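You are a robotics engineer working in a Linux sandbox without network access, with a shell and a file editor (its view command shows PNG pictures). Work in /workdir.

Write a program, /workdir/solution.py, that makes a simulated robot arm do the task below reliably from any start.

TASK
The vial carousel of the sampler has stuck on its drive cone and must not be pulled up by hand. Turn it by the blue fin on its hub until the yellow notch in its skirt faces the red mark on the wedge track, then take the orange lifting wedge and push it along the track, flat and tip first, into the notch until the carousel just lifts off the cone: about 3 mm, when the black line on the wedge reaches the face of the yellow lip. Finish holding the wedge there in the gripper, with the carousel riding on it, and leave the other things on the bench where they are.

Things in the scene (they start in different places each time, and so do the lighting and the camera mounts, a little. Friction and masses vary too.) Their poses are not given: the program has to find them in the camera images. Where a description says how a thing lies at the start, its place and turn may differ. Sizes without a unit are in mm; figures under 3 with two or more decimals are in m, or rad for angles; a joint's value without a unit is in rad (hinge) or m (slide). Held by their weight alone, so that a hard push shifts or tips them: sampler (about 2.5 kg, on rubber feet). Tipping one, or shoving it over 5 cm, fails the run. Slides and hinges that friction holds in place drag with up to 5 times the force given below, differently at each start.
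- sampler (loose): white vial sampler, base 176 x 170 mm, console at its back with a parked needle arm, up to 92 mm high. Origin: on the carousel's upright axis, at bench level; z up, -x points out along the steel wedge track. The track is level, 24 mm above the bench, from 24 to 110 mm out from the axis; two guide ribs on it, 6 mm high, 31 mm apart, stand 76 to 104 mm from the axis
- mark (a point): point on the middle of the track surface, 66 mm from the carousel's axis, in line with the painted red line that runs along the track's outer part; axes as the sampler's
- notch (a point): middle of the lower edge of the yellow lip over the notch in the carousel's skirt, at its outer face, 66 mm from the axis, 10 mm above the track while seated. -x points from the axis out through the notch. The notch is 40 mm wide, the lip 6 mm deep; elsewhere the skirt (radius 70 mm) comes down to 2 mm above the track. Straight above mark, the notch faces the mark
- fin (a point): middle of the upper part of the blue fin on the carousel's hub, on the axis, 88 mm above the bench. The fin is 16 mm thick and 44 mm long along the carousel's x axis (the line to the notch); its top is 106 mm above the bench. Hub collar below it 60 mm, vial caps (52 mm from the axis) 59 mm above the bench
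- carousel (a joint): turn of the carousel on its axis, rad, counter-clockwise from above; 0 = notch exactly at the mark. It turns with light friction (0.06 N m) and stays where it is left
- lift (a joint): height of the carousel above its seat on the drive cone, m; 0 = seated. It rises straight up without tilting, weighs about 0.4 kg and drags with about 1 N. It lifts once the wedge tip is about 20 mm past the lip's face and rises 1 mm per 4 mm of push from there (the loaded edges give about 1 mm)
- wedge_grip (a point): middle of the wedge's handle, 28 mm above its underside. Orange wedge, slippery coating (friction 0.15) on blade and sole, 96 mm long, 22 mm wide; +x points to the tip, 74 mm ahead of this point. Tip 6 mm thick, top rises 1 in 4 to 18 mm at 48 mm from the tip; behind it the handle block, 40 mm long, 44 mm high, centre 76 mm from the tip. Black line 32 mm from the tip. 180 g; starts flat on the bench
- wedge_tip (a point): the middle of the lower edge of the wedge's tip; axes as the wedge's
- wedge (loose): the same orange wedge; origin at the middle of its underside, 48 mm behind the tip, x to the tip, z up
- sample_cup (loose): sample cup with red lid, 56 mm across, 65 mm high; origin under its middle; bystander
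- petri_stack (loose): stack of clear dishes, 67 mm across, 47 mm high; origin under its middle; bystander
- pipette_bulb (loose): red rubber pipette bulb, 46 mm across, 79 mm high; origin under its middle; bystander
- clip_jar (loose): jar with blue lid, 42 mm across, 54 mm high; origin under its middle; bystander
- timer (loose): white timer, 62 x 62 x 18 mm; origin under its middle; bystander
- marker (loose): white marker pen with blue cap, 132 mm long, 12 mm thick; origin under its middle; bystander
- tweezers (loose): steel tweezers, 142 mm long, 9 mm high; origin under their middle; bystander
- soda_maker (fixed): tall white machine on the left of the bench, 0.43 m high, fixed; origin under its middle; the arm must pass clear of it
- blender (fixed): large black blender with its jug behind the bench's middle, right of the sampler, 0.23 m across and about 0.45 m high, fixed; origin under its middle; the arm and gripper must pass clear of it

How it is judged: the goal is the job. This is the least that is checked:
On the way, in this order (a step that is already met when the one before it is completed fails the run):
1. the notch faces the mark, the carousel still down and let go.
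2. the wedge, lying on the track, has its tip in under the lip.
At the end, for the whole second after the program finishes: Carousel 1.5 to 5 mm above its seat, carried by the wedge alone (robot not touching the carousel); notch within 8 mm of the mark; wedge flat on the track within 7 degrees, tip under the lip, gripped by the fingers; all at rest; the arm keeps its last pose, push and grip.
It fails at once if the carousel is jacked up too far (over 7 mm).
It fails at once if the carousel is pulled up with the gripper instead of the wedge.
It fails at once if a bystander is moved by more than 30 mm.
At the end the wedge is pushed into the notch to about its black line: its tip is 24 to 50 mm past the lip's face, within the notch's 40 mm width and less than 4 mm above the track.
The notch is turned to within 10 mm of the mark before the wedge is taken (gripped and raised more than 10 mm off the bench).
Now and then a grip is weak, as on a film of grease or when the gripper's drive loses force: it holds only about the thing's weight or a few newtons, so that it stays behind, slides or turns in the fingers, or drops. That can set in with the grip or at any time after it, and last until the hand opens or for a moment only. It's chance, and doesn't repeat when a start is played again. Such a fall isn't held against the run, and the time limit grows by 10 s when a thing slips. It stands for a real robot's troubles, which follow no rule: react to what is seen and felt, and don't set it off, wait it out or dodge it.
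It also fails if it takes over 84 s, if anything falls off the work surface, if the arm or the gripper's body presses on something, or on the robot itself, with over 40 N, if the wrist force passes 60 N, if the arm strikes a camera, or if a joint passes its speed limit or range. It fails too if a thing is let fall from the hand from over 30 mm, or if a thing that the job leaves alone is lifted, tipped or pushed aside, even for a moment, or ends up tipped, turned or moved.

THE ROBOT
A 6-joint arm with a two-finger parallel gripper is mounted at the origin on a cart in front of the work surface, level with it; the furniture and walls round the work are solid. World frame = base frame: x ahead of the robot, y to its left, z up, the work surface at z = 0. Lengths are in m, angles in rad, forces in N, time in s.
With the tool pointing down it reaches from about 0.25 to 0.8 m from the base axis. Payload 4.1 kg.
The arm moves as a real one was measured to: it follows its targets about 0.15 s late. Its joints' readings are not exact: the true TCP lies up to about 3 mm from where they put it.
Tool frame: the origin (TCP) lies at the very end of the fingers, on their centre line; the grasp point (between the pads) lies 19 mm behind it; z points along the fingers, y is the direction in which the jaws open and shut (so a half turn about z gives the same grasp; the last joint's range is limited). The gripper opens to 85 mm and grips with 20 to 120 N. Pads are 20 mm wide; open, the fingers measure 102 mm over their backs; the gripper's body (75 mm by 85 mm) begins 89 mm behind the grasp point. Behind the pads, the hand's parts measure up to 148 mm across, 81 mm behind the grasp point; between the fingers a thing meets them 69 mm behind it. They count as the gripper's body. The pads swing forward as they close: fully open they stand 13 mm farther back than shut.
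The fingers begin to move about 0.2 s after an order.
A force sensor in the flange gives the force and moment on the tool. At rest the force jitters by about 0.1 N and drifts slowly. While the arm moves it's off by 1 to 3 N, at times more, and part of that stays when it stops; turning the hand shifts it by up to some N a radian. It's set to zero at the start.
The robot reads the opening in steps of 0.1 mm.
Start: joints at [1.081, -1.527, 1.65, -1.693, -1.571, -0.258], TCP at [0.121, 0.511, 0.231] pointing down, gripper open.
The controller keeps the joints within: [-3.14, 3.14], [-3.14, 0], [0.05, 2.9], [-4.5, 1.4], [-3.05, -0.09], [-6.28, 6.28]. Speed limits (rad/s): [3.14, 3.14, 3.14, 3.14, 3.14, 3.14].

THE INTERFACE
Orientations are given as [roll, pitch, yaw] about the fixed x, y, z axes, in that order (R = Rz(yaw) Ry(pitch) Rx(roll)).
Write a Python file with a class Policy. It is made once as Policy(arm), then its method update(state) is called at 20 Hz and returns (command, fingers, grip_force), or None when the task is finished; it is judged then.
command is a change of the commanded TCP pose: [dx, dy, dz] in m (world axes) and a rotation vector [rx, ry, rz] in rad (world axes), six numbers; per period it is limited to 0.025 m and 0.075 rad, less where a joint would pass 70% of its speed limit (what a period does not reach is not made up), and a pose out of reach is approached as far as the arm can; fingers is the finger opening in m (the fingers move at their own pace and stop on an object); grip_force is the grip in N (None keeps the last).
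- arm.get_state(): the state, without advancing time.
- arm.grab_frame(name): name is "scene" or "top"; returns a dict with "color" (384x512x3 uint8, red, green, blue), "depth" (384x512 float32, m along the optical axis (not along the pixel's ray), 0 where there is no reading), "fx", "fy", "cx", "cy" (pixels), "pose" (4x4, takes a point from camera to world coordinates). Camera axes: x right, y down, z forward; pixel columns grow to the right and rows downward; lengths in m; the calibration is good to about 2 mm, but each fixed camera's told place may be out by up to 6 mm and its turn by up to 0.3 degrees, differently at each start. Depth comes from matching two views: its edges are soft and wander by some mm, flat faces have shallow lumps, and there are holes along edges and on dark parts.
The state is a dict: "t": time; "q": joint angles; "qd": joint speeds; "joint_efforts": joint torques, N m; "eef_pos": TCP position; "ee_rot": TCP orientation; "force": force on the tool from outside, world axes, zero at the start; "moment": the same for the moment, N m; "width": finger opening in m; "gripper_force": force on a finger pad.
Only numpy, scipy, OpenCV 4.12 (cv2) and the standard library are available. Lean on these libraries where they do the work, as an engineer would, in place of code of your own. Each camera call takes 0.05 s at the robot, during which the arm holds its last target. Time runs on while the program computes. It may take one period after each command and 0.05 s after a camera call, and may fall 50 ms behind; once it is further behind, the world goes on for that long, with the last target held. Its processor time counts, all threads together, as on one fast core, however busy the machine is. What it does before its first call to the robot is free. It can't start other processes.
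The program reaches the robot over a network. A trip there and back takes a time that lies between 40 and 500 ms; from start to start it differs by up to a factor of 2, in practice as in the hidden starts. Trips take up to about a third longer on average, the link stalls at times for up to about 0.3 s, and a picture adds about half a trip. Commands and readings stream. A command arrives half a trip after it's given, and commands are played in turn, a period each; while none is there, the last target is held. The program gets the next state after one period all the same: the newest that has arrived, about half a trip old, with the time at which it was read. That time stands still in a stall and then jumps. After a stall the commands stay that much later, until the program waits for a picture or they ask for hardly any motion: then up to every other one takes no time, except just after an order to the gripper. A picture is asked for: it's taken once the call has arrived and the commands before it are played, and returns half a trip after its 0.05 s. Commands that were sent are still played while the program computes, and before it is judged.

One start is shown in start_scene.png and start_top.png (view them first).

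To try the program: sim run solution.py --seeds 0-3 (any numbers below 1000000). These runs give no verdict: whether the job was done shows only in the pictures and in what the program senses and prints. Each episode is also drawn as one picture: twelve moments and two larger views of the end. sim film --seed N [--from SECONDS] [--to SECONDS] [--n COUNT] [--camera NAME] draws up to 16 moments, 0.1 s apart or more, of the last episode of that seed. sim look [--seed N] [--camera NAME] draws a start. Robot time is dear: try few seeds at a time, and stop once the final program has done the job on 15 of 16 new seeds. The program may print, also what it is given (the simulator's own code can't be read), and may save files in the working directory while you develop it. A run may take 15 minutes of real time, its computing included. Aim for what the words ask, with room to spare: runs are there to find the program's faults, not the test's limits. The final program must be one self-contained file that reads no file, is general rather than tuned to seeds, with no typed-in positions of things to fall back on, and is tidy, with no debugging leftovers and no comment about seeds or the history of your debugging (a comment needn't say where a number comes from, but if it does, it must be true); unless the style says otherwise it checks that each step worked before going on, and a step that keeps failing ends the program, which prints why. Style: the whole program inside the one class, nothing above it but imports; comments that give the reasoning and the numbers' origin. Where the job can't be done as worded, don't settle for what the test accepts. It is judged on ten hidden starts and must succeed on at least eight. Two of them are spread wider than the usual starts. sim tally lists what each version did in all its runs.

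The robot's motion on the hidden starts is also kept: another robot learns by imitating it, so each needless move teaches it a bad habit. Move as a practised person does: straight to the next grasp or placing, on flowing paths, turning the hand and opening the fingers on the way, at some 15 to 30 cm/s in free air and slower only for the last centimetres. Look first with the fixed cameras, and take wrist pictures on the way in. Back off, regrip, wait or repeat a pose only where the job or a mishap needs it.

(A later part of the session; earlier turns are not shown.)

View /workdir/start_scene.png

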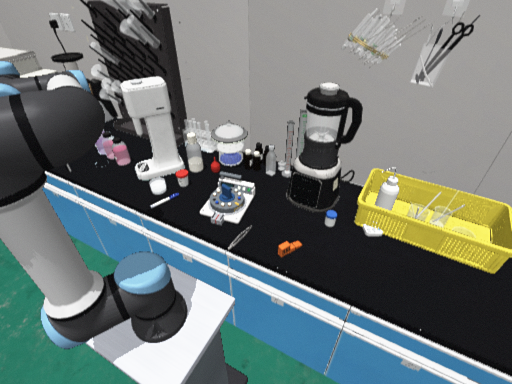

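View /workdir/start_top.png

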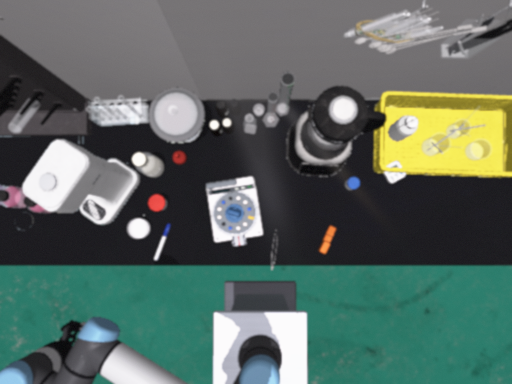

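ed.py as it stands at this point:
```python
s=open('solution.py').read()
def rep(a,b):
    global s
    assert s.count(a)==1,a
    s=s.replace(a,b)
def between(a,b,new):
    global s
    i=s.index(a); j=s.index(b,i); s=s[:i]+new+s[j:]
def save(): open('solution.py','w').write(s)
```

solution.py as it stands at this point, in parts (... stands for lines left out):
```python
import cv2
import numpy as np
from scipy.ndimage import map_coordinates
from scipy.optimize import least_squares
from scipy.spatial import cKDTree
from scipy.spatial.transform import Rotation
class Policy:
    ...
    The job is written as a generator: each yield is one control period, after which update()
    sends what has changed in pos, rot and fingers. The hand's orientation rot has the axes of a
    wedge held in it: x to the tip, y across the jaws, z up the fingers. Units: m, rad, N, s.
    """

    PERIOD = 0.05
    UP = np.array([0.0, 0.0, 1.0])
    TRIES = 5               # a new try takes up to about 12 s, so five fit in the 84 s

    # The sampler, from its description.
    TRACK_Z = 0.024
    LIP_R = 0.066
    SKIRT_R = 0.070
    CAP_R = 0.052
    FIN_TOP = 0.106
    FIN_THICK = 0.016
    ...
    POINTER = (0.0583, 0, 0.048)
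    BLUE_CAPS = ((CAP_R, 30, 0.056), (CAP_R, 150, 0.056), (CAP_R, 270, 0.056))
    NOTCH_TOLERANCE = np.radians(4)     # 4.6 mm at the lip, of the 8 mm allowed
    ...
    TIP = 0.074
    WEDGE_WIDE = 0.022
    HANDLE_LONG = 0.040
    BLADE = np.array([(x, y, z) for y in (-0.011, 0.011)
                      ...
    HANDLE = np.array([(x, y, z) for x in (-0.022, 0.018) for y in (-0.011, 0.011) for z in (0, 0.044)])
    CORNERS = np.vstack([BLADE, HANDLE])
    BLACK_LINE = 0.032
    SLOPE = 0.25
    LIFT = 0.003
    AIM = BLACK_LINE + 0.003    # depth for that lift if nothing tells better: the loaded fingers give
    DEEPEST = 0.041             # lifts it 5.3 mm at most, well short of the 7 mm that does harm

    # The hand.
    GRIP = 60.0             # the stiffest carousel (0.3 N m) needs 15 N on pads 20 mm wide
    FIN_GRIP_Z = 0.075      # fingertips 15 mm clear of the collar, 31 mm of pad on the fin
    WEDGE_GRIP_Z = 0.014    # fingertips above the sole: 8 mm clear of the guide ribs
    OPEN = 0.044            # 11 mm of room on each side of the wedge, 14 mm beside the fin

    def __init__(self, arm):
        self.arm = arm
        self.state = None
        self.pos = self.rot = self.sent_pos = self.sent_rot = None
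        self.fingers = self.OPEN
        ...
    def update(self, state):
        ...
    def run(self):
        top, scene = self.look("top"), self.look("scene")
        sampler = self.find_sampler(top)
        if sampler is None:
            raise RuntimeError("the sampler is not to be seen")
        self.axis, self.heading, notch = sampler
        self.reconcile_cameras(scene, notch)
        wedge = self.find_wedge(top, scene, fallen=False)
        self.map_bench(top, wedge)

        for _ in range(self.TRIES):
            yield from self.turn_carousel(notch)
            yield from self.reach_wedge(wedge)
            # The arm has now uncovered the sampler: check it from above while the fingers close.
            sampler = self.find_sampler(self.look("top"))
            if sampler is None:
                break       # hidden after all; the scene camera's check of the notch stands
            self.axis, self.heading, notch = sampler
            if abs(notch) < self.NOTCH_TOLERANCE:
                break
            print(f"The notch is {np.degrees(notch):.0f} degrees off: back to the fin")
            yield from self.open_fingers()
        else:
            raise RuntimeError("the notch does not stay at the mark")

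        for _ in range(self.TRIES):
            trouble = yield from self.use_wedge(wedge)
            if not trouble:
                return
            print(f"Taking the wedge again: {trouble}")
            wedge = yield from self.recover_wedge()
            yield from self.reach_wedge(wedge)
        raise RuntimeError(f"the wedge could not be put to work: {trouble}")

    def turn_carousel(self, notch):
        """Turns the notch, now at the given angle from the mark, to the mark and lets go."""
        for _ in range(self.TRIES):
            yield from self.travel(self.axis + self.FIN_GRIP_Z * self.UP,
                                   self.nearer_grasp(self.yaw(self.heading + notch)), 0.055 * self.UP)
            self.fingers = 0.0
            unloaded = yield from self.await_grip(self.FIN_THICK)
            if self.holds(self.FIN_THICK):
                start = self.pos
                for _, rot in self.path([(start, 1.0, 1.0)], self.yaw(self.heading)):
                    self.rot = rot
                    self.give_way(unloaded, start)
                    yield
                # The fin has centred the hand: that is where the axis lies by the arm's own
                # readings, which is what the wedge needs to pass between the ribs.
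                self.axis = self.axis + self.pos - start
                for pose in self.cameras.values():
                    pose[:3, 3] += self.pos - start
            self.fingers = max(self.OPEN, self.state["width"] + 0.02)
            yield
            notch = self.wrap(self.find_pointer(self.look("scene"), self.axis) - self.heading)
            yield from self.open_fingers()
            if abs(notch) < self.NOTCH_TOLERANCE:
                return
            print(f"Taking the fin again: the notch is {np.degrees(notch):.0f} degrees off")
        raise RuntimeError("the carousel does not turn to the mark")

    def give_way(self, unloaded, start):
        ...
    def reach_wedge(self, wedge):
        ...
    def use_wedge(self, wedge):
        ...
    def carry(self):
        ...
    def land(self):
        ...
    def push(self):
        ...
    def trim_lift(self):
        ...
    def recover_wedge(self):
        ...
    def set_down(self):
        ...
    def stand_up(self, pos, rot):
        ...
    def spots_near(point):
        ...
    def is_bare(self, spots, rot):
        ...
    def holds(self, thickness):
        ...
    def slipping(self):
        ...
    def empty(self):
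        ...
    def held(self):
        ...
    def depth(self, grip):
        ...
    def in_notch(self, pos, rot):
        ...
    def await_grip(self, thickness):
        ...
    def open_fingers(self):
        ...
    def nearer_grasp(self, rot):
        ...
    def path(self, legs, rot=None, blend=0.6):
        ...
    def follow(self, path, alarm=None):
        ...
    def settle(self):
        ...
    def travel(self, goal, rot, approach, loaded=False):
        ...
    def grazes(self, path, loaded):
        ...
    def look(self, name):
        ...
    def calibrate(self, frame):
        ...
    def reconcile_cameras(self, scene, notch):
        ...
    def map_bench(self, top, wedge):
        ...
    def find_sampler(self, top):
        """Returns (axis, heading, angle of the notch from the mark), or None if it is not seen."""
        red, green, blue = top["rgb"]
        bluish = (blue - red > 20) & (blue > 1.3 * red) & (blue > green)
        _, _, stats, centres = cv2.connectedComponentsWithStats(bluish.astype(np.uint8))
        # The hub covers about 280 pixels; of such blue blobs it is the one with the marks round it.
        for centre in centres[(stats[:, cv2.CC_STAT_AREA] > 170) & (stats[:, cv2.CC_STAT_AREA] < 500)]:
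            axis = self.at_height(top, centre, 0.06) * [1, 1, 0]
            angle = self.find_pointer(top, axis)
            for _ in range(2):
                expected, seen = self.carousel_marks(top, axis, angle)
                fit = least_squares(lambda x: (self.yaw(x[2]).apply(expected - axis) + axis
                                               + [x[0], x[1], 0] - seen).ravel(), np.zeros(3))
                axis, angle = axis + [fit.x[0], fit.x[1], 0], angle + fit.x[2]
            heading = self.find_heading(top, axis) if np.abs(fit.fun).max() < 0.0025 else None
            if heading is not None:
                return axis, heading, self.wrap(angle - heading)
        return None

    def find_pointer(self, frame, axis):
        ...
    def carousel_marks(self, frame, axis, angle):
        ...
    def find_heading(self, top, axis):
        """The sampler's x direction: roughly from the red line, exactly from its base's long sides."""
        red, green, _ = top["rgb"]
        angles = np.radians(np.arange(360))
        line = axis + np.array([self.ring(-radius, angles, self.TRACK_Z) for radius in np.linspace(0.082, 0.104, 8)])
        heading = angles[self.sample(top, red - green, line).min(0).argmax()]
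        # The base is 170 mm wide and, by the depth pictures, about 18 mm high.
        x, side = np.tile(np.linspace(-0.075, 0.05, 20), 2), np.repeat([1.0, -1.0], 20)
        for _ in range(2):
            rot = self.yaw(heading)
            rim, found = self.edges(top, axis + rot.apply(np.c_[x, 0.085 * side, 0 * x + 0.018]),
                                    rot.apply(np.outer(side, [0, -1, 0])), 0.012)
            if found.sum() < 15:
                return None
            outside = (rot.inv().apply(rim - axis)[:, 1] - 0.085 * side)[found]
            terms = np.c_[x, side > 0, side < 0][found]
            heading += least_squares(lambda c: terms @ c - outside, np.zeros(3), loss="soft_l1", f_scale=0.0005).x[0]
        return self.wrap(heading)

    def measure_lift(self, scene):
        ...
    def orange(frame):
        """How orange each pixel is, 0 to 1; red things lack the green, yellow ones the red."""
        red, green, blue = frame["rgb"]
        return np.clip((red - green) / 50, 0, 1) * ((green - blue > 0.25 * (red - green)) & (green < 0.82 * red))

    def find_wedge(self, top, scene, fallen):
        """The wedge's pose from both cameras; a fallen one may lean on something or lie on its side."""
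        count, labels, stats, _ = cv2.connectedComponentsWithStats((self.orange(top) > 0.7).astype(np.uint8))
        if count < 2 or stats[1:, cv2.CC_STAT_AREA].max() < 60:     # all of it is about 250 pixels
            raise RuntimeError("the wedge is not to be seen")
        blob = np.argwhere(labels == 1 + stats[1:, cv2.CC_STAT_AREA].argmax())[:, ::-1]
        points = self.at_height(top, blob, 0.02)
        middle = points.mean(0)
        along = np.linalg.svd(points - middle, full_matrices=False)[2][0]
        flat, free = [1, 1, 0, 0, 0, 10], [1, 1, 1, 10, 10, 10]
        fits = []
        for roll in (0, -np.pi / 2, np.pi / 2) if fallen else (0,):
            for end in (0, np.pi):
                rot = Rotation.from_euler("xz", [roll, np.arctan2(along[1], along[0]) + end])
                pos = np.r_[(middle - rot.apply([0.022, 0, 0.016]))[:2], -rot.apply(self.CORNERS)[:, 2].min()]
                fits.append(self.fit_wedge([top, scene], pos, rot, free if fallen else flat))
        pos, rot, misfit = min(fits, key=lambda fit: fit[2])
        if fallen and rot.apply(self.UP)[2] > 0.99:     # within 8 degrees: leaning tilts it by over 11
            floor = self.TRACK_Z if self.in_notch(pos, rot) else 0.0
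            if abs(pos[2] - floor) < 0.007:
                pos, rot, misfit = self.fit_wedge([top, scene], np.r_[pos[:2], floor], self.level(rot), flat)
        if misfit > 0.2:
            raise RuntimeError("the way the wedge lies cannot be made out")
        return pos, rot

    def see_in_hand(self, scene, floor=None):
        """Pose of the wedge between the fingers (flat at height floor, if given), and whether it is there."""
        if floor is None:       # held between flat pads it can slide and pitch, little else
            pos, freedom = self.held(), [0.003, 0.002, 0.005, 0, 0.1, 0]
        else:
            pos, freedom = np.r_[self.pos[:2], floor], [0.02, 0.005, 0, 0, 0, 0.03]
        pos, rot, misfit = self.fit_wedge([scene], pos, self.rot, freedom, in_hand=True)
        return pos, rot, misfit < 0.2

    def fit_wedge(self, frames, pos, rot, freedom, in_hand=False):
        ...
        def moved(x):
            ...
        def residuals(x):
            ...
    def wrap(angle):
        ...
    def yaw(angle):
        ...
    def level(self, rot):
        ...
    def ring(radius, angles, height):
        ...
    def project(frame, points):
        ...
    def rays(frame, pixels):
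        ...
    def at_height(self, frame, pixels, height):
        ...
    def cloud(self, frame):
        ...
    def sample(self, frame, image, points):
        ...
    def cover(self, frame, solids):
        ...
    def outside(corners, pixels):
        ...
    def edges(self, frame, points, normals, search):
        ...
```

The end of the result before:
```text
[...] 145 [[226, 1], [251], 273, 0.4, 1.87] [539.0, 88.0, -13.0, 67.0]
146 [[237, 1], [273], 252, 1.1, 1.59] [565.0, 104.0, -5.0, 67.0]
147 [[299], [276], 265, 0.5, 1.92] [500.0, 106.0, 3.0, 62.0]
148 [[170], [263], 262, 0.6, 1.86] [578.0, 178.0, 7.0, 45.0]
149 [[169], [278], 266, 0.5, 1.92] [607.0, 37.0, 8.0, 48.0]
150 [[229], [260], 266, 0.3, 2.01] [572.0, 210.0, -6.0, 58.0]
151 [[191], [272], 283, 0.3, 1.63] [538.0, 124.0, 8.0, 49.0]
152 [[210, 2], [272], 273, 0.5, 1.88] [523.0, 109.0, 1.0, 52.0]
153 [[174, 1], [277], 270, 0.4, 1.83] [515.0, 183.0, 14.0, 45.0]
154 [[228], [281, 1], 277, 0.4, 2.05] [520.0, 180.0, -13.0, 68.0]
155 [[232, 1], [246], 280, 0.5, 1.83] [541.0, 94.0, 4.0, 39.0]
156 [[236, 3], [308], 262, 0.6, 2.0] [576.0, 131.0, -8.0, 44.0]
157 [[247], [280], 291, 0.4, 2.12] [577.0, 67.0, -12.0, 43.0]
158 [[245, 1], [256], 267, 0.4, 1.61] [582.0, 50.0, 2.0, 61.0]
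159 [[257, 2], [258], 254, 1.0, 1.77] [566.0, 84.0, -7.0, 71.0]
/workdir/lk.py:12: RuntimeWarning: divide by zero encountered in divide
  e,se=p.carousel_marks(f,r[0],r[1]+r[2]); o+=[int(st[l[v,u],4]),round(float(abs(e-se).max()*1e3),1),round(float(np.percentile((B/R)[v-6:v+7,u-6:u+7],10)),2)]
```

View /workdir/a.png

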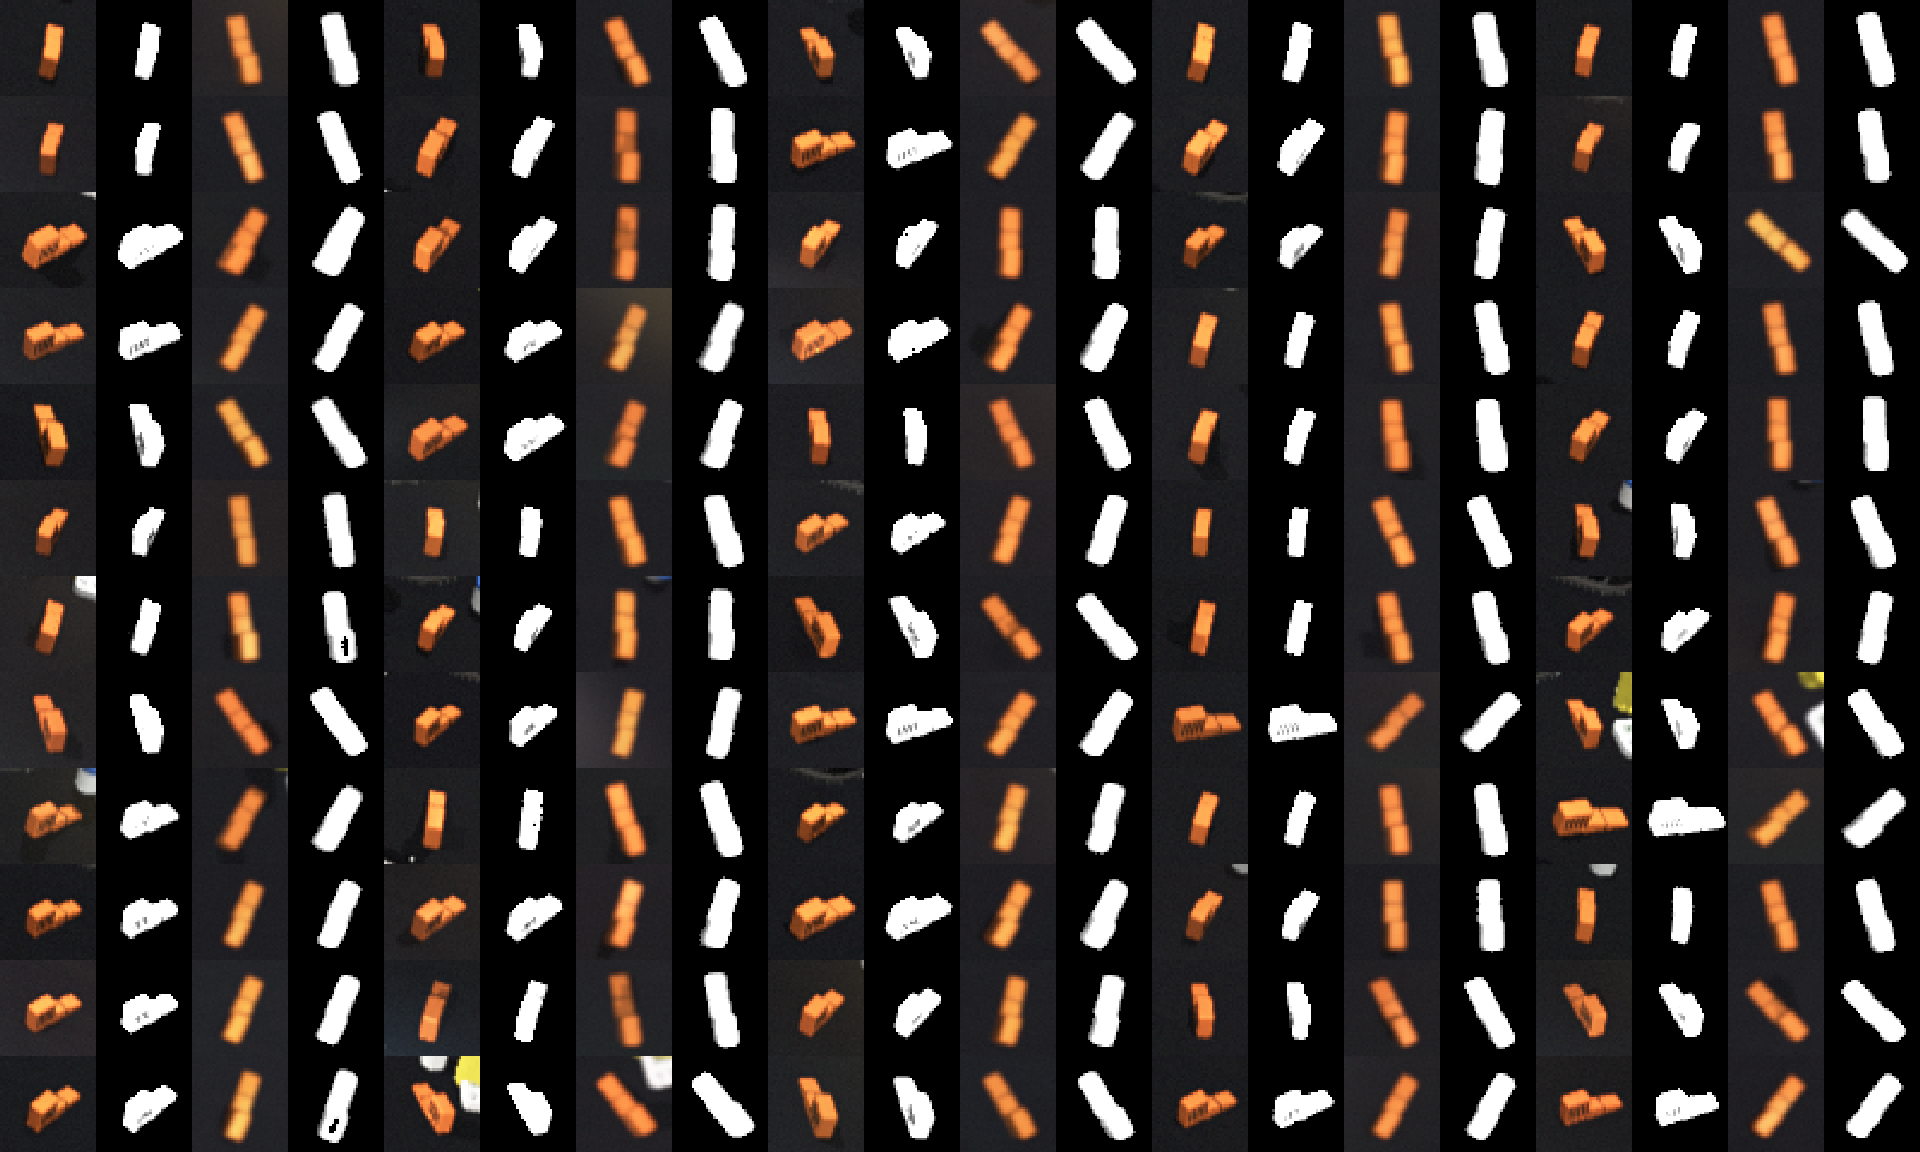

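```bash
cd /workdir; cat > e4.py <<'E'
from ed import *
rep('''        return np.clip((red - green) / 50, 0, 1) * ((green - blue > 0.25 * (red - green)) & (green < 0.82 * red))
''','''        orange = np.clip((red - green) / 50, 0, 1) * ((green - blue > 0.25 * (red - green)) & (green < 0.82 * red))
        # Glare and the handle's dark ribbing leave holes, so each patch is filled in.
        outlines, _ = cv2.findContours((orange > 0.95).astype(np.uint8), cv2.RETR_EXTERNAL, cv2.CHAIN_APPROX_SIMPLE)
        return cv2.drawContours(orange, outlines, -1, 1.0, cv2.FILLED)
''')
rep("OPEN = 0.044            # 11 mm of room on each side of the wedge, 14 mm beside the fin","OPEN = 0.040            # 9 mm of room on each side of the wedge, 12 mm beside the fin")
rep('''            if abs(notch) < self.NOTCH_TOLERANCE:
                break
            print(f"The notch is {np.degrees(notch):.0f} degrees off: back to the fin")
''','''            print(f"The notch is {abs(notch) * self.LIP_R * 1000:.1f} mm from the mark")
            if abs(notch) < self.NOTCH_TOLERANCE:
                break
''')
rep("    TRIES = 5               # a new try takes up to about 12 s, so five fit in the 84 s","    TRIES = 5               # the job takes about 19 s and a plain new try up to 12 s, of 84 s")
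rep('''        for _ in range(self.TRIES):
            trouble = yield from self.use_wedge(wedge)
            if not trouble:
                return
            print(f"Taking the wedge again: {trouble}")
            wedge = yield from self.recover_wedge()
            yield from self.reach_wedge(wedge)
        raise RuntimeError(f"the wedge could not be put to work: {trouble}")
''','''        tries = 1
        while trouble := (yield from self.use_wedge(wedge)):
            if tries == self.TRIES:
                raise RuntimeError(f"the wedge could not be put to work: {trouble}")
            tries += 1
            print(f"Taking the wedge again: {trouble}")
            wedge = yield from self.recover_wedge()
            yield from self.reach_wedge(wedge)
''')
rep("# The hub covers about 280 pixels","# The hub covers about 270 pixels")
rep("# all of it is about 250 pixels","# all of it is about 270 pixels")
rep("# within 8 degrees: leaning tilts it by over 11","# 8 degrees; propped on the sampler it tilts more")
rep("# The base is 170 mm wide and, by the depth pictures, about 18 mm high.","# The base is 170 mm wide; its top lies a little below the track.")
save()
E
python3 e4.py; OMP_NUM_THREADS=1 python3 off.py | grep -v graze | head -14; sed -n 1,420p solution.py; awk 'length>120' solution.py
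```

```text
  fit [ 521.3 -372.7    0. ] [   0.     0.  -173.3] d [-4.   1.8  0. ] mis 0.221  46ms
  fit [ 471.4 -377.3    0. ] [0.  0.  2.1] d [-2.   0.9  0. ] mis 0.038  48ms
0 [541.3  63.6   0. ] -19.619277143323394 18473 cpu 0.21240127099999995
turn
-0.49629751748902845
closew
  fit [ 472.4 -380.5    0. ] [0.  0.  3.4] d [ 1.5 -2.6  0. ] mis 0.013  20ms
carry
  fit [400.9 111.5  35.1] [ -0.   -0.2 -19.5] d [ 4.7 -0.8 -0.8] mis 0.033  23ms
back
  fit [400.2 111.2  24. ] [  0.    0.  -17.9] d [ 3.9 -1.4  0. ] mis 0.042  17ms
end
  fit [441.5  96.3  24. ] [  0.    0.  -19.4] d [ 4.3 -1.8  0. ] mis 0.019  18ms
lift 0.0020999999999999916 0.04397205000000004
import cv2
import numpy as np
from scipy.ndimage import map_coordinates
from scipy.optimize import least_squares
from scipy.spatial import cKDTree
from scipy.spatial.transform import Rotation


class Policy:
    """Turns the carousel's notch to the mark, then jacks the carousel up with the wedge.

    The job is written as a generator: each yield is one control period, after which update()
    sends what has changed in pos, rot and fingers. The hand's orientation rot has the axes of a
    wedge held in it: x to the tip, y across the jaws, z up the fingers. Units: m, rad, N, s.
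    """

    PERIOD = 0.05
    UP = np.array([0.0, 0.0, 1.0])
    TRIES = 5               # the job takes about 19 s and a plain new try up to 12 s, of 84 s

    # The sampler, from its description.
    TRACK_Z = 0.024
    LIP_R = 0.066
    SKIRT_R = 0.070
    CAP_R = 0.052
    FIN_TOP = 0.106
    FIN_THICK = 0.016
    # The marks on the carousel, measured in the pictures: (radius, degrees from the notch, height).
    POINTER = (0.0583, 0, 0.048)
    BLUE_CAPS = ((CAP_R, 30, 0.056), (CAP_R, 150, 0.056), (CAP_R, 270, 0.056))
    NOTCH_TOLERANCE = np.radians(4)     # 4.6 mm at the lip, of the 8 mm allowed

    # The wedge, from its description, as two convex parts; origin on the sole under wedge_grip.
    TIP = 0.074
    WEDGE_WIDE = 0.022
    HANDLE_LONG = 0.040
    BLADE = np.array([(x, y, z) for y in (-0.011, 0.011)
                      for x, z in ((0.074, 0), (0.074, 0.006), (0.026, 0.018), (0, 0.018), (0, 0))])
    HANDLE = np.array([(x, y, z) for x in (-0.022, 0.018) for y in (-0.011, 0.011) for z in (0, 0.044)])
    CORNERS = np.vstack([BLADE, HANDLE])
    BLACK_LINE = 0.032
    SLOPE = 0.25
    LIFT = 0.003
    AIM = BLACK_LINE + 0.003    # depth for that lift if nothing tells better: the loaded fingers give
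    DEEPEST = 0.041             # lifts it 5.3 mm at most, well short of the 7 mm that does harm

    # The hand.
    GRIP = 60.0             # the stiffest carousel (0.3 N m) needs 15 N on pads 20 mm wide
    FIN_GRIP_Z = 0.075      # fingertips 15 mm clear of the collar, 31 mm of pad on the fin
    WEDGE_GRIP_Z = 0.014    # fingertips above the sole: 8 mm clear of the guide ribs
    OPEN = 0.040            # 9 mm of room on each side of the wedge, 12 mm beside the fin

    def __init__(self, arm):
        self.arm = arm
        self.state = None
        self.pos = self.rot = self.sent_pos = self.sent_rot = None
        self.fingers = self.OPEN
        self.cameras = {}           # corrected camera poses
        self.axis = None            # foot of the carousel's axis
        self.heading = None         # direction of the sampler's x axis, in which the wedge is pushed
        self.obstacles = None       # points on all that stands on the bench
        self.bare = None            # top picture, and each pixel's distance from things and edges
        self.seated = None          # scene picture of the carousel before it is lifted
        self.job = self.run()

    def update(self, state):
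        self.state = state
        if self.pos is None:
            self.pos = np.array(state["eef_pos"], float)
            self.rot = Rotation.from_euler("xyz", state["ee_rot"]) * Rotation.from_euler("x", np.pi)
        self.sent_pos, self.sent_rot = self.pos, self.rot
        try:
            next(self.job)
        except StopIteration:
            return None
        except RuntimeError as reason:
            print(f"Stopped: {reason}")
            return None
        turn = (self.rot * self.sent_rot.inv()).as_rotvec()
        return np.r_[self.pos - self.sent_pos, turn], self.fingers, self.GRIP

    # ------------------------------------------------------------------ the job

    def run(self):
        top, scene = self.look("top"), self.look("scene")
        sampler = self.find_sampler(top)
        if sampler is None:
            raise RuntimeError("the sampler is not to be seen")
        self.axis, self.heading, notch = sampler
        self.reconcile_cameras(scene, notch)
        wedge = self.find_wedge(top, scene, fallen=False)
        self.map_bench(top, wedge)

        for _ in range(self.TRIES):
            yield from self.turn_carousel(notch)
            yield from self.reach_wedge(wedge)
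            # The arm has now uncovered the sampler: check it from above while the fingers close.
            sampler = self.find_sampler(self.look("top"))
            if sampler is None:
                break       # hidden after all; the scene camera's check of the notch stands
            self.axis, self.heading, notch = sampler
            print(f"The notch is {abs(notch) * self.LIP_R * 1000:.1f} mm from the mark")
            if abs(notch) < self.NOTCH_TOLERANCE:
                break
            yield from self.open_fingers()
        else:
            raise RuntimeError("the notch does not stay at the mark")

        tries = 1
        while trouble := (yield from self.use_wedge(wedge)):
            if tries == self.TRIES:
                raise RuntimeError(f"the wedge could not be put to work: {trouble}")
            tries += 1
            print(f"Taking the wedge again: {trouble}")
            wedge = yield from self.recover_wedge()
            yield from self.reach_wedge(wedge)

    def turn_carousel(self, notch):
        """Turns the notch, now at the given angle from the mark, to the mark and lets go."""
        for _ in range(self.TRIES):
            yield from self.travel(self.axis + self.FIN_GRIP_Z * self.UP,
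                                   self.nearer_grasp(self.yaw(self.heading + notch)), 0.055 * self.UP)
            self.fingers = 0.0
            unloaded = yield from self.await_grip(self.FIN_THICK)
            if self.holds(self.FIN_THICK):
                start = self.pos
                for _, rot in self.path([(start, 1.0, 1.0)], self.yaw(self.heading)):
                    self.rot = rot
                    self.give_way(unloaded, start)
                    yield
                # The fin has centred the hand: that is where the axis lies by the arm's own
                # readings, which is what the wedge needs to pass between the ribs.
                self.axis = self.axis + self.pos - start
                for pose in self.cameras.values():
                    pose[:3, 3] += self.pos - start
            self.fingers = max(self.OPEN, self.state["width"] + 0.02)
            yield
            notch = self.wrap(self.find_pointer(self.look("scene"), self.axis) - self.heading)
            yield from self.open_fingers()
            if abs(notch) < self.NOTCH_TOLERANCE:
                return
            print(f"Taking the fin again: the notch is {np.degrees(notch):.0f} degrees off")
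        raise RuntimeError("the carousel does not turn to the mark")

    def give_way(self, unloaded, start):
        """Eases the hand towards the place where it does not push the fin sideways."""
        # The wrist's moment tells a side load far better than its force, which shifts by several
        # newtons as the hand turns. Hand and fin were measured to give about 1 mm per 3 N m. Adding
        # that to the position read at the same instant keeps the link's delay out of the loop.
        moment = self.state["moment"] - unloaded
        easy = self.state["eef_pos"][:2] + np.array([-moment[1], moment[0]]) / 3000
        easy = np.clip(easy, start[:2] - 0.006, start[:2] + 0.006)
        self.pos = self.pos + 0.25 * np.r_[easy - self.pos[:2], 0]

    def reach_wedge(self, wedge):
        """Brings the fingers round the handle and orders them shut."""
        pos, rot = wedge
        up = rot.apply(self.UP)
        self.fingers = self.OPEN
        yield from self.travel(pos + self.WEDGE_GRIP_Z * up, self.nearer_grasp(rot), 0.055 * up)
        self.fingers = 0.0
        yield

    def use_wedge(self, wedge):
        """From the grip to the lifted carousel. Like its steps, returns what went wrong, or None."""
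        pos, rot = wedge
        yield from self.await_grip(self.WEDGE_WIDE)
        if self.slipping():
            return "the grip is not firm"
        if self.in_notch(pos, rot):
            return (yield from self.trim_lift())
        if rot.apply(self.UP)[2] < 0.999 or pos[2] > 0.001:
            # Taken from a slanting rest it cannot sit true in the hand; the bench will level it.
            # Its tip is first drawn clear of the skirt, so as not to lever the carousel up.
            tip = np.linalg.norm((pos + rot.apply([self.TIP, 0, 0]) - self.axis)[:2])
            clear = self.pos + rot.apply([min(tip - self.SKIRT_R - 0.012, 0), 0, 0])
            legs = [(clear, 0.06, 0.0), (clear + 0.03 * self.UP, 0.1, 1.0)]
            yield from self.follow(self.path(legs, self.level(rot), blend=0.3))
            return "it did not lie flat"
        return ((yield from self.carry()) or (yield from self.land())
                or (yield from self.push()) or (yield from self.trim_lift()))

    def carry(self):
        """Brings the wedge over the track, its tip 10 mm short of the lip, 3 mm above the ribs."""
        rot = self.yaw(self.heading)
        goal = self.axis + rot.apply([-self.LIP_R - 0.010 - self.TIP, 0, self.TRACK_Z + 0.009 + self.WEDGE_GRIP_Z])
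        for _ in range(self.TRIES):
            # Coming in from the track's outer end keeps the tip away from the skirt.
            arrived = yield from self.travel(goal, rot, rot.apply([-0.018, 0, 0.009]), loaded=True)
            if self.slipping():
                break
            if not arrived:     # the grip faltered but holds: go on if the wedge has kept its place
                yield from self.settle()
            self.seated = self.look("scene")
            pos, tilt, seen = self.see_in_hand(self.seated)
            shift = pos + tilt.apply(self.CORNERS) - self.held() - self.rot.apply(self.CORNERS)
            if not seen or np.abs(shift).max() > 0.007:     # a true grip is seen up to 4 mm out
                return "it has shifted in the fingers"
            if arrived:
                return None
        return "it slipped on the way"

    def land(self):
        """Lowers the wedge until the wrist feels the track."""
        nominal = self.TRACK_Z + self.WEDGE_GRIP_Z
        loads = []
        while self.pos[2] > nominal - 0.006:
            if self.slipping():
                return "it slipped over the track"
            # The readings come some 0.3 s after the commands, so the first six are of the arm at rest.
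            loads.append(self.state["force"][2])
            if len(loads) > 6 and min(loads[-2:]) - np.median(loads[:6]) > 1.8:
                height = self.state["eef_pos"][2]
                self.pos = np.r_[self.pos[:2], height]
                return "it hangs low in the fingers" if height > nominal + 0.004 else None
            # The contact was measured at about 10 N/mm; 4 mm/s keeps the overrun to about 1 mm.
            speed = np.interp(self.pos[2] - nominal, [0.002, 0.005, 0.009], [0.004, 0.025, 0.012])
            self.pos = self.pos - speed * self.PERIOD * self.UP
            yield
        return "it did not meet the track"

    def push(self):
        """Slides the wedge in until, by the feel of it, the carousel has risen by LIFT."""
        ahead, left, _ = self.rot.as_matrix().T
        goal, onset, speed, sliding = self.BLACK_LINE, None, 0.0, []
        while (rest := goal - self.depth(self.pos)) > 0.0001:
            depth, moment = self.depth(self.state["eef_pos"]), self.state["moment"] @ left
            # The blade meets the lip 16 mm in; up to 10 mm there is only the track's friction.
            if depth < 0.010:
                sliding.append(moment)
            load = moment - np.median(sliding[-12:])      # about 0.3 N m per newton of push
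            if self.slipping():
                if depth < 0:
                    return "it slipped on the track"
                goal = 0.020        # snug under the lip, where it stays put when the fingers open
            elif load > (1.5 if depth < 0.010 else 5.0):
                return "its way is blocked"
            elif depth >= 0.010 and load > 0.25:
                # Before the carousel rises, edges and fingers give: measured, 1 mm of push per 0.22 N m.
                onset = onset or depth - load / 220
                goal = min(onset + min(load / 220, 0.010) + self.LIFT / self.SLOPE, self.DEEPEST)
            speed = min(speed + 0.005, 0.02, 0.004 + 5 * rest)
            self.pos = self.pos + speed * self.PERIOD * ahead
            yield
        return None

    def trim_lift(self):
        """Checks wedge and lift with the scene camera and corrects the push if need be."""
        for _ in range(self.TRIES):
            yield from self.settle()
            scene = self.look("scene")
            if self.slipping():
                return "it slipped in the notch"
            pos, rot, seen = self.see_in_hand(scene, self.TRACK_Z)
            # The pads may be 8 mm ahead of their place before they start to leave the handle.
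            if not seen or np.linalg.norm(pos - self.held()) > 0.008:
                return "it has shifted in the fingers"
            depth, lift = self.depth(pos), self.measure_lift(scene)
            if lift is None:
                print("The carousel is hidden: its lift is reckoned from the wedge's depth")
                lift = self.LIFT + (depth - self.AIM) * self.SLOPE
            if 0.0021 < lift < 0.0042:      # the 1.5 to 5 mm asked for, less the camera's error
                print(f"Done: the wedge is {depth * 1000:.0f} mm in, the carousel {lift * 1000:.1f} mm up")
                return None
            # Once the carousel rides on the blade, its height tells the rest of the push best.
            rest = (self.LIFT - lift) / self.SLOPE
            if lift < 0.0005:
                rest = max(rest, self.AIM - depth)
            goal = self.pos + self.rot.apply([min(rest, self.DEEPEST - depth), 0, 0])
            yield from self.follow(self.path([(goal, 0.02, 1.0)], blend=0.3), self.slipping)
        raise RuntimeError(f"the carousel stays {lift * 1000:.1f} mm up with the wedge {depth * 1000:.0f} mm in")

    # ------------------------------------------------------------------ after a mishap

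    def recover_wedge(self):
        """Lets go of the wedge where it will lie still, and returns its pose."""
        floor = self.TRACK_Z if self.in_notch(self.held(), self.rot) else 0.0
        if not floor and not self.empty() and self.held()[2] > 0.003:
            yield from self.set_down()
        lost = self.empty()
        yield from self.open_fingers()
        if not lost:
            pos, rot, seen = self.see_in_hand(self.look("scene"), floor)
            if seen:
                return pos, rot
        for _ in range(self.TRIES):
            # Raised, the hand is out of the scene camera's way; drawn in, out of the top camera's.
            reach = np.linalg.norm(self.pos[:2])
            aside = np.r_[self.pos[:2] * max(reach - 0.12, 0.28) / reach, 0.18]
            legs = [(self.pos + 0.05 * self.UP, 0.15, 0.0), (aside, 0.25, 1.0)]
            yield from self.follow(self.path(legs, self.level(self.rot)))
            pos, rot = self.find_wedge(self.look("top"), self.look("scene"), fallen=True)
            _, flank_up, top_up = rot.as_matrix()[2]
            if top_up > 0.8:
                return pos, rot
            if abs(flank_up) < 0.8:
                raise RuntimeError("the wedge has fallen so that its handle cannot be gripped")
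            print("Standing the wedge up: it lies on its side")
            yield from self.stand_up(pos, rot)
        raise RuntimeError("the wedge does not stay on its sole")

    def set_down(self):
        """Takes the wedge to the nearest bare bench and lowers it to within 3 mm of it."""
        legs, start = [], self.pos
        depth = self.depth(start)
        if depth > -0.050 and abs(self.yaw(-self.heading).apply(start - self.axis)[1]) < 0.03:
            # Back out from under the lip, then up over the ribs and past the track's end (44 mm out).
            ahead = self.rot.apply([1, 0, 0])
            out = start - max(depth + 0.012, 0) * ahead
            start = np.r_[(start - (depth + 0.050) * ahead)[:2], self.TRACK_Z + 0.012 + self.WEDGE_GRIP_Z]
            legs += [(out, 0.08, 0.0), (start, 0.12, 0.0)]
        spots = self.spots_near(start)
        spot = spots[np.argmax(self.is_bare(spots, self.rot)), :2]
        # It may hang lower than it was gripped, so stop with the sole 20 mm up and look.
        low = np.r_[spot, min(start[2], self.WEDGE_GRIP_Z + 0.020)]
        legs += [(np.r_[spot, start[2]], 0.15, 0.0), (low, 0.1, 0.0)]
        yield from self.follow(self.path(legs, blend=0.3), self.empty)
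        if self.empty():
            return
        pos, rot, _ = self.see_in_hand(self.look("scene"))
        gap = np.clip((pos + rot.apply(self.CORNERS))[:, 2].min() - 0.003, 0, self.pos[2] - self.WEDGE_GRIP_Z)
        limit = self.state["force"][2] + 5
        yield from self.follow(self.path([(self.pos - gap * self.UP, 0.025, 0.0)], blend=0.3),
                               lambda: self.empty() or self.state["force"][2] > limit)

    def stand_up(self, pos, rot):
        """Rolls a wedge that lies on its side back onto its sole, holding its handle by the ends.

        The hand leans 20 degrees to the handle's top to take it and 55 degrees the other way to
        put it down. From the remaining 15 degrees it drops onto its sole; by its shape it would
        fall back only from about 30.
        """
        top = rot.apply(self.UP)
        flank = rot.apply([0, 1, 0]) * np.sign(rot.as_matrix()[2, 1])
        grasp = Rotation.from_matrix(np.c_[top, np.cross(flank, top), flank]) * Rotation.from_euler("y", 20, True)
        # 34 mm from the sole, the front pad passes the 18 mm high blade with 6 mm to spare.
        self.fingers = self.HANDLE_LONG + 0.02
        yield from self.travel(pos + rot.apply([-0.002, 0, 0.034]) - 0.002 * flank,
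                               self.nearer_grasp(grasp), grasp.apply(0.05 * self.UP))
        self.fingers = 0.0
        yield from self.await_grip(self.HANDLE_LONG)
        if self.holds(self.HANDLE_LONG):
            # The hand leans at right angles to the arm, which keeps the wrist high, and needs room.
            spots = self.spots_near(self.pos)
            side = np.sign(np.cross(pos, top)[2])
            facing = Rotation.from_rotvec(np.outer(np.arctan2(spots[:, 1], spots[:, 0]) + side * np.pi / 2, self.UP))
            leaning = facing * Rotation.from_euler("y", -55, True)
            release = spots + 0.038 * self.UP       # the sole's lower edge is then 3 mm above the bench
            good = self.is_bare(spots, self.level(grasp.inv() * rot) * facing) & (np.linalg.norm(spots, axis=1) > 0.38)
            obstacles = cKDTree(self.obstacles)
            for length in (0.1, 0.17, 0.24, 0.31):      # from the hand's widest part up to the wrist
                hand = (release + leaning.apply(length * self.UP))[good]
                good[good] = np.isinf(obstacles.query(hand, distance_upper_bound=0.11)[0])
            if not good.any():
                raise RuntimeError("there is no room to stand the wedge up")
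            best = good.argmax()
            legs = [(self.pos + 0.04 * self.UP, 0.13, 0.0), (release[best] + 0.02 * self.UP, 0.2, 0.3),
                    (release[best] + 0.012 * self.UP, 0.05, 1.0), (release[best], 0.04, 1.0)]
            yield from self.follow(self.path(legs, leaning[best]), self.empty)
        self.fingers = self.HANDLE_LONG + 0.02
        yield from self.open_fingers()

    @staticmethod
    def spots_near(point):
        """Points on the bench, 10 mm apart, within 0.3 m of a point, the nearest first."""
        steps = np.mgrid[-30:31, -30:31, 0:1].reshape(3, -1).T * 0.01
        return point * [1, 1, 0] + steps[np.argsort(np.linalg.norm(steps, axis=1))]

    def is_bare(self, spots, rot):
        """Whether the wedge and the open fingers would have some 7 mm of bare bench round them."""
        outline = [(x, 0, 0) for x in np.linspace(-0.015, 0.065, 6)] + [(0, -0.02, 0), (0, 0.02, 0)]
        return np.all([self.sample(*self.bare, spots + rot.apply(point)) > 0.018 for point in outline], axis=0)

    # ------------------------------------------------------------------ the hand

    def holds(self, thickness):
        """A sound grip reads the ordered force to 5 % and, as the pads give, about 3 mm under size."""
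        return (-0.006 < self.state["width"] - thickness < 0.001
                and self.state["gripper_force"] > 0.85 * self.GRIP)

    def slipping(self):
        return not self.holds(self.WEDGE_WIDE)

    def empty(self):
        return self.state["width"] < 0.012

    def held(self):
        """Where the wedge's origin is if it sits in the hand as it should."""
        return self.pos - self.WEDGE_GRIP_Z * self.rot.apply(self.UP)

    def depth(self, grip):
        """How far past the lip's face the tip is, for a wedge on the track with its handle there."""
        return self.yaw(-self.heading).apply(grip - self.axis)[0] + self.TIP + self.LIP_R

    def in_notch(self, pos, rot):
        """Whether a wedge lies on the track so far under the lip that it cannot tip out."""
        tip = self.yaw(-self.heading).apply(pos + rot.apply([self.TIP, 0, 0]) - self.axis)
        return tip[0] > 0.012 - self.LIP_R and abs(tip[1]) < 0.012 and abs(tip[2] - self.TRACK_Z) < 0.006

    def await_grip(self, thickness):
        """Waits for the closing fingers; returns the wrist's moment just before they touched."""
        moment, deadline = self.state["moment"], self.state["t"] + 1.6
        while not self.holds(thickness) and self.state["t"] < deadline:
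            if self.state["width"] > thickness + 0.012:
                moment = self.state["moment"]
            else:
                deadline = min(deadline, self.state["t"] + 0.4)     # a sound grip builds up in 0.2 s
            yield
        return moment

    def open_fingers(self):
        """Opens the hand and waits until it is seen to be open, so that nothing is pulled up."""
        self.fingers = max(self.fingers, self.OPEN)
        deadline = self.state["t"] + 3.0
        while self.state["width"] < self.WEDGE_WIDE + 0.004 or self.state["gripper_force"] > 2:
            if self.state["t"] > deadline:
                raise RuntimeError("the fingers do not come free")
            if self.state["gripper_force"] > 2:
                self.fingers = max(self.fingers, min(self.state["width"] + 0.015, 0.085))
            yield
            nearer = (frame["depth"] > 0) & (frame["depth"] < (pos - frame["pose"][:3, 3]) @ frame["pose"][:3, 2] - 0.15)
```

```bash
cd /workdir; cat > e5.py <<'E'
from ed import *
rep('''            nearer = (frame["depth"] > 0) & (frame["depth"] < (pos - frame["pose"][:3, 3]) @ frame["pose"][:3, 2] - 0.15)
''','''            range_to_wedge = (pos - frame["pose"][:3, 3]) @ frame["pose"][:3, 2]
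            nearer = (frame["depth"] > 0) & (frame["depth"] < range_to_wedge - 0.15)
''')
rep("def see_in_hand(self, scene, floor=None):","def see_in_hand(self, scene, floor=None, tolerance=MISFIT):")
rep('''        return pos, rot, misfit < 0.2
''','''        sideways = abs(self.rot.inv().apply(pos - self.held())[1])
        return pos, rot, misfit < tolerance and sideways < (self.OPEN - self.WEDGE_WIDE) / 2
''')
rep("        if misfit > 0.2:","        if misfit > self.MISFIT:")
rep("    BLACK_LINE = 0.032\n","    MISFIT = 0.2                # limit for its outline in a picture; true poses measured up to 0.07\n    BLACK_LINE = 0.032\n")
rep('''            pos, rot, seen = self.see_in_hand(self.look("scene"), floor)
''','''            # Unless it plainly stands between the fingers, it is worth a look with both cameras.
            pos, rot, seen = self.see_in_hand(self.look("scene"), floor, tolerance=0.08)
''')
save()
E
python3 e5.py; awk 'length>120' solution.py; sim run solution.py --seeds 1000-1003; sim run solution.py --seeds 1004-1007
```

```text
seed 1000: ran (17.64 s, 0.07 s of it while the program computed)
  peaks (forces smoothed over 0.04 s; joint_speed as a share of its limit): {'wrist_N': 10.73, 'joint_speed': 0.28}
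  printed:
    The notch is 0.5 mm from the mark
    Done: the wedge is 34 mm in, the carousel 3.0 mm up
seed 1001: ran (16.52 s, 0.07 s of it while the program computed)
  peaks (forces smoothed over 0.04 s; joint_speed as a share of its limit): {'wrist_N': 11.04, 'joint_speed': 0.28}
  printed:
    The notch is 0.0 mm from the mark
    Done: the wedge is 37 mm in, the carousel 2.5 mm up
seed 1002: ran (18.87 s, 0.07 s of it while the program computed)
  peaks (forces smoothed over 0.04 s; joint_speed as a share of its limit): {'wrist_N': 9.41, 'joint_speed': 0.28}
  printed:
    The notch is 0.5 mm from the mark
    Done: the wedge is 34 mm in, the carousel 2.3 mm up
seed 1003: ran (17.67 s, 0.08 s of it while the program computed)
  peaks (forces smoothed over 0.04 s; joint_speed as a share of its limit): {'wrist_N': 11.64, 'joint_speed': 0.28}
  printed:
    The notch is 0.5 mm from the mark
    Done: the wedge is 35 mm in, the carousel 2.5 mm up
seed 1000 drawn, picture: /workdir/pics/film_25_1000.png
seed 1001 drawn, picture: /workdir/pics/film_25_1001.png
seed 1002 drawn, picture: /workdir/pics/film_25_1002.png
seed 1003 drawn, picture: /workdir/pics/film_25_1003.png
4 run
seed 1004: ran (18.53 s, 0.07 s of it while the program computed)
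  peaks (forces smoothed over 0.04 s; joint_speed as a share of its limit): {'wrist_N': 16.31, 'joint_speed': 0.28}
  printed:
    The notch is 0.5 mm from the mark
    Done: the wedge is 35 mm in, the carousel 2.4 mm up
seed 1005: ran (18.87 s, 0.07 s of it while the program computed)
  peaks (forces smoothed over 0.04 s; joint_speed as a share of its limit): {'wrist_N': 13.06, 'joint_speed': 0.28}
  printed:
    The notch is 0.2 mm from the mark
    Done: the wedge is 34 mm in, the carousel 3.0 mm up
seed 1006: ran (18.87 s, 0.07 s of it while the program computed)
  peaks (forces smoothed over 0.04 s; joint_speed as a share of its limit): {'wrist_N': 13.65, 'joint_speed': 0.29}
  printed:
    The notch is 0.7 mm from the mark
    Done: the wedge is 37 mm in, the carousel 2.9 mm up
seed 1007: ran (19.95 s, 0.1 s of it while the program computed)
  peaks (forces smoothed over 0.04 s; joint_speed as a share of its limit): {'wrist_N': 9.39, 'joint_speed': 0.28}
  printed:
    The notch is 0.4 mm from the mark
    Done: the wedge is 35 mm in, the carousel 2.4 mm up
seed 1004 drawn, picture: /workdir/pics/film_29_1004.png
seed 1005 drawn, picture: /workdir/pics/film_29_1005.png
seed 1006 drawn, picture: /workdir/pics/film_29_1006.png
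seed 1007 drawn, picture: /workdir/pics/film_29_1007.png
4 run
```

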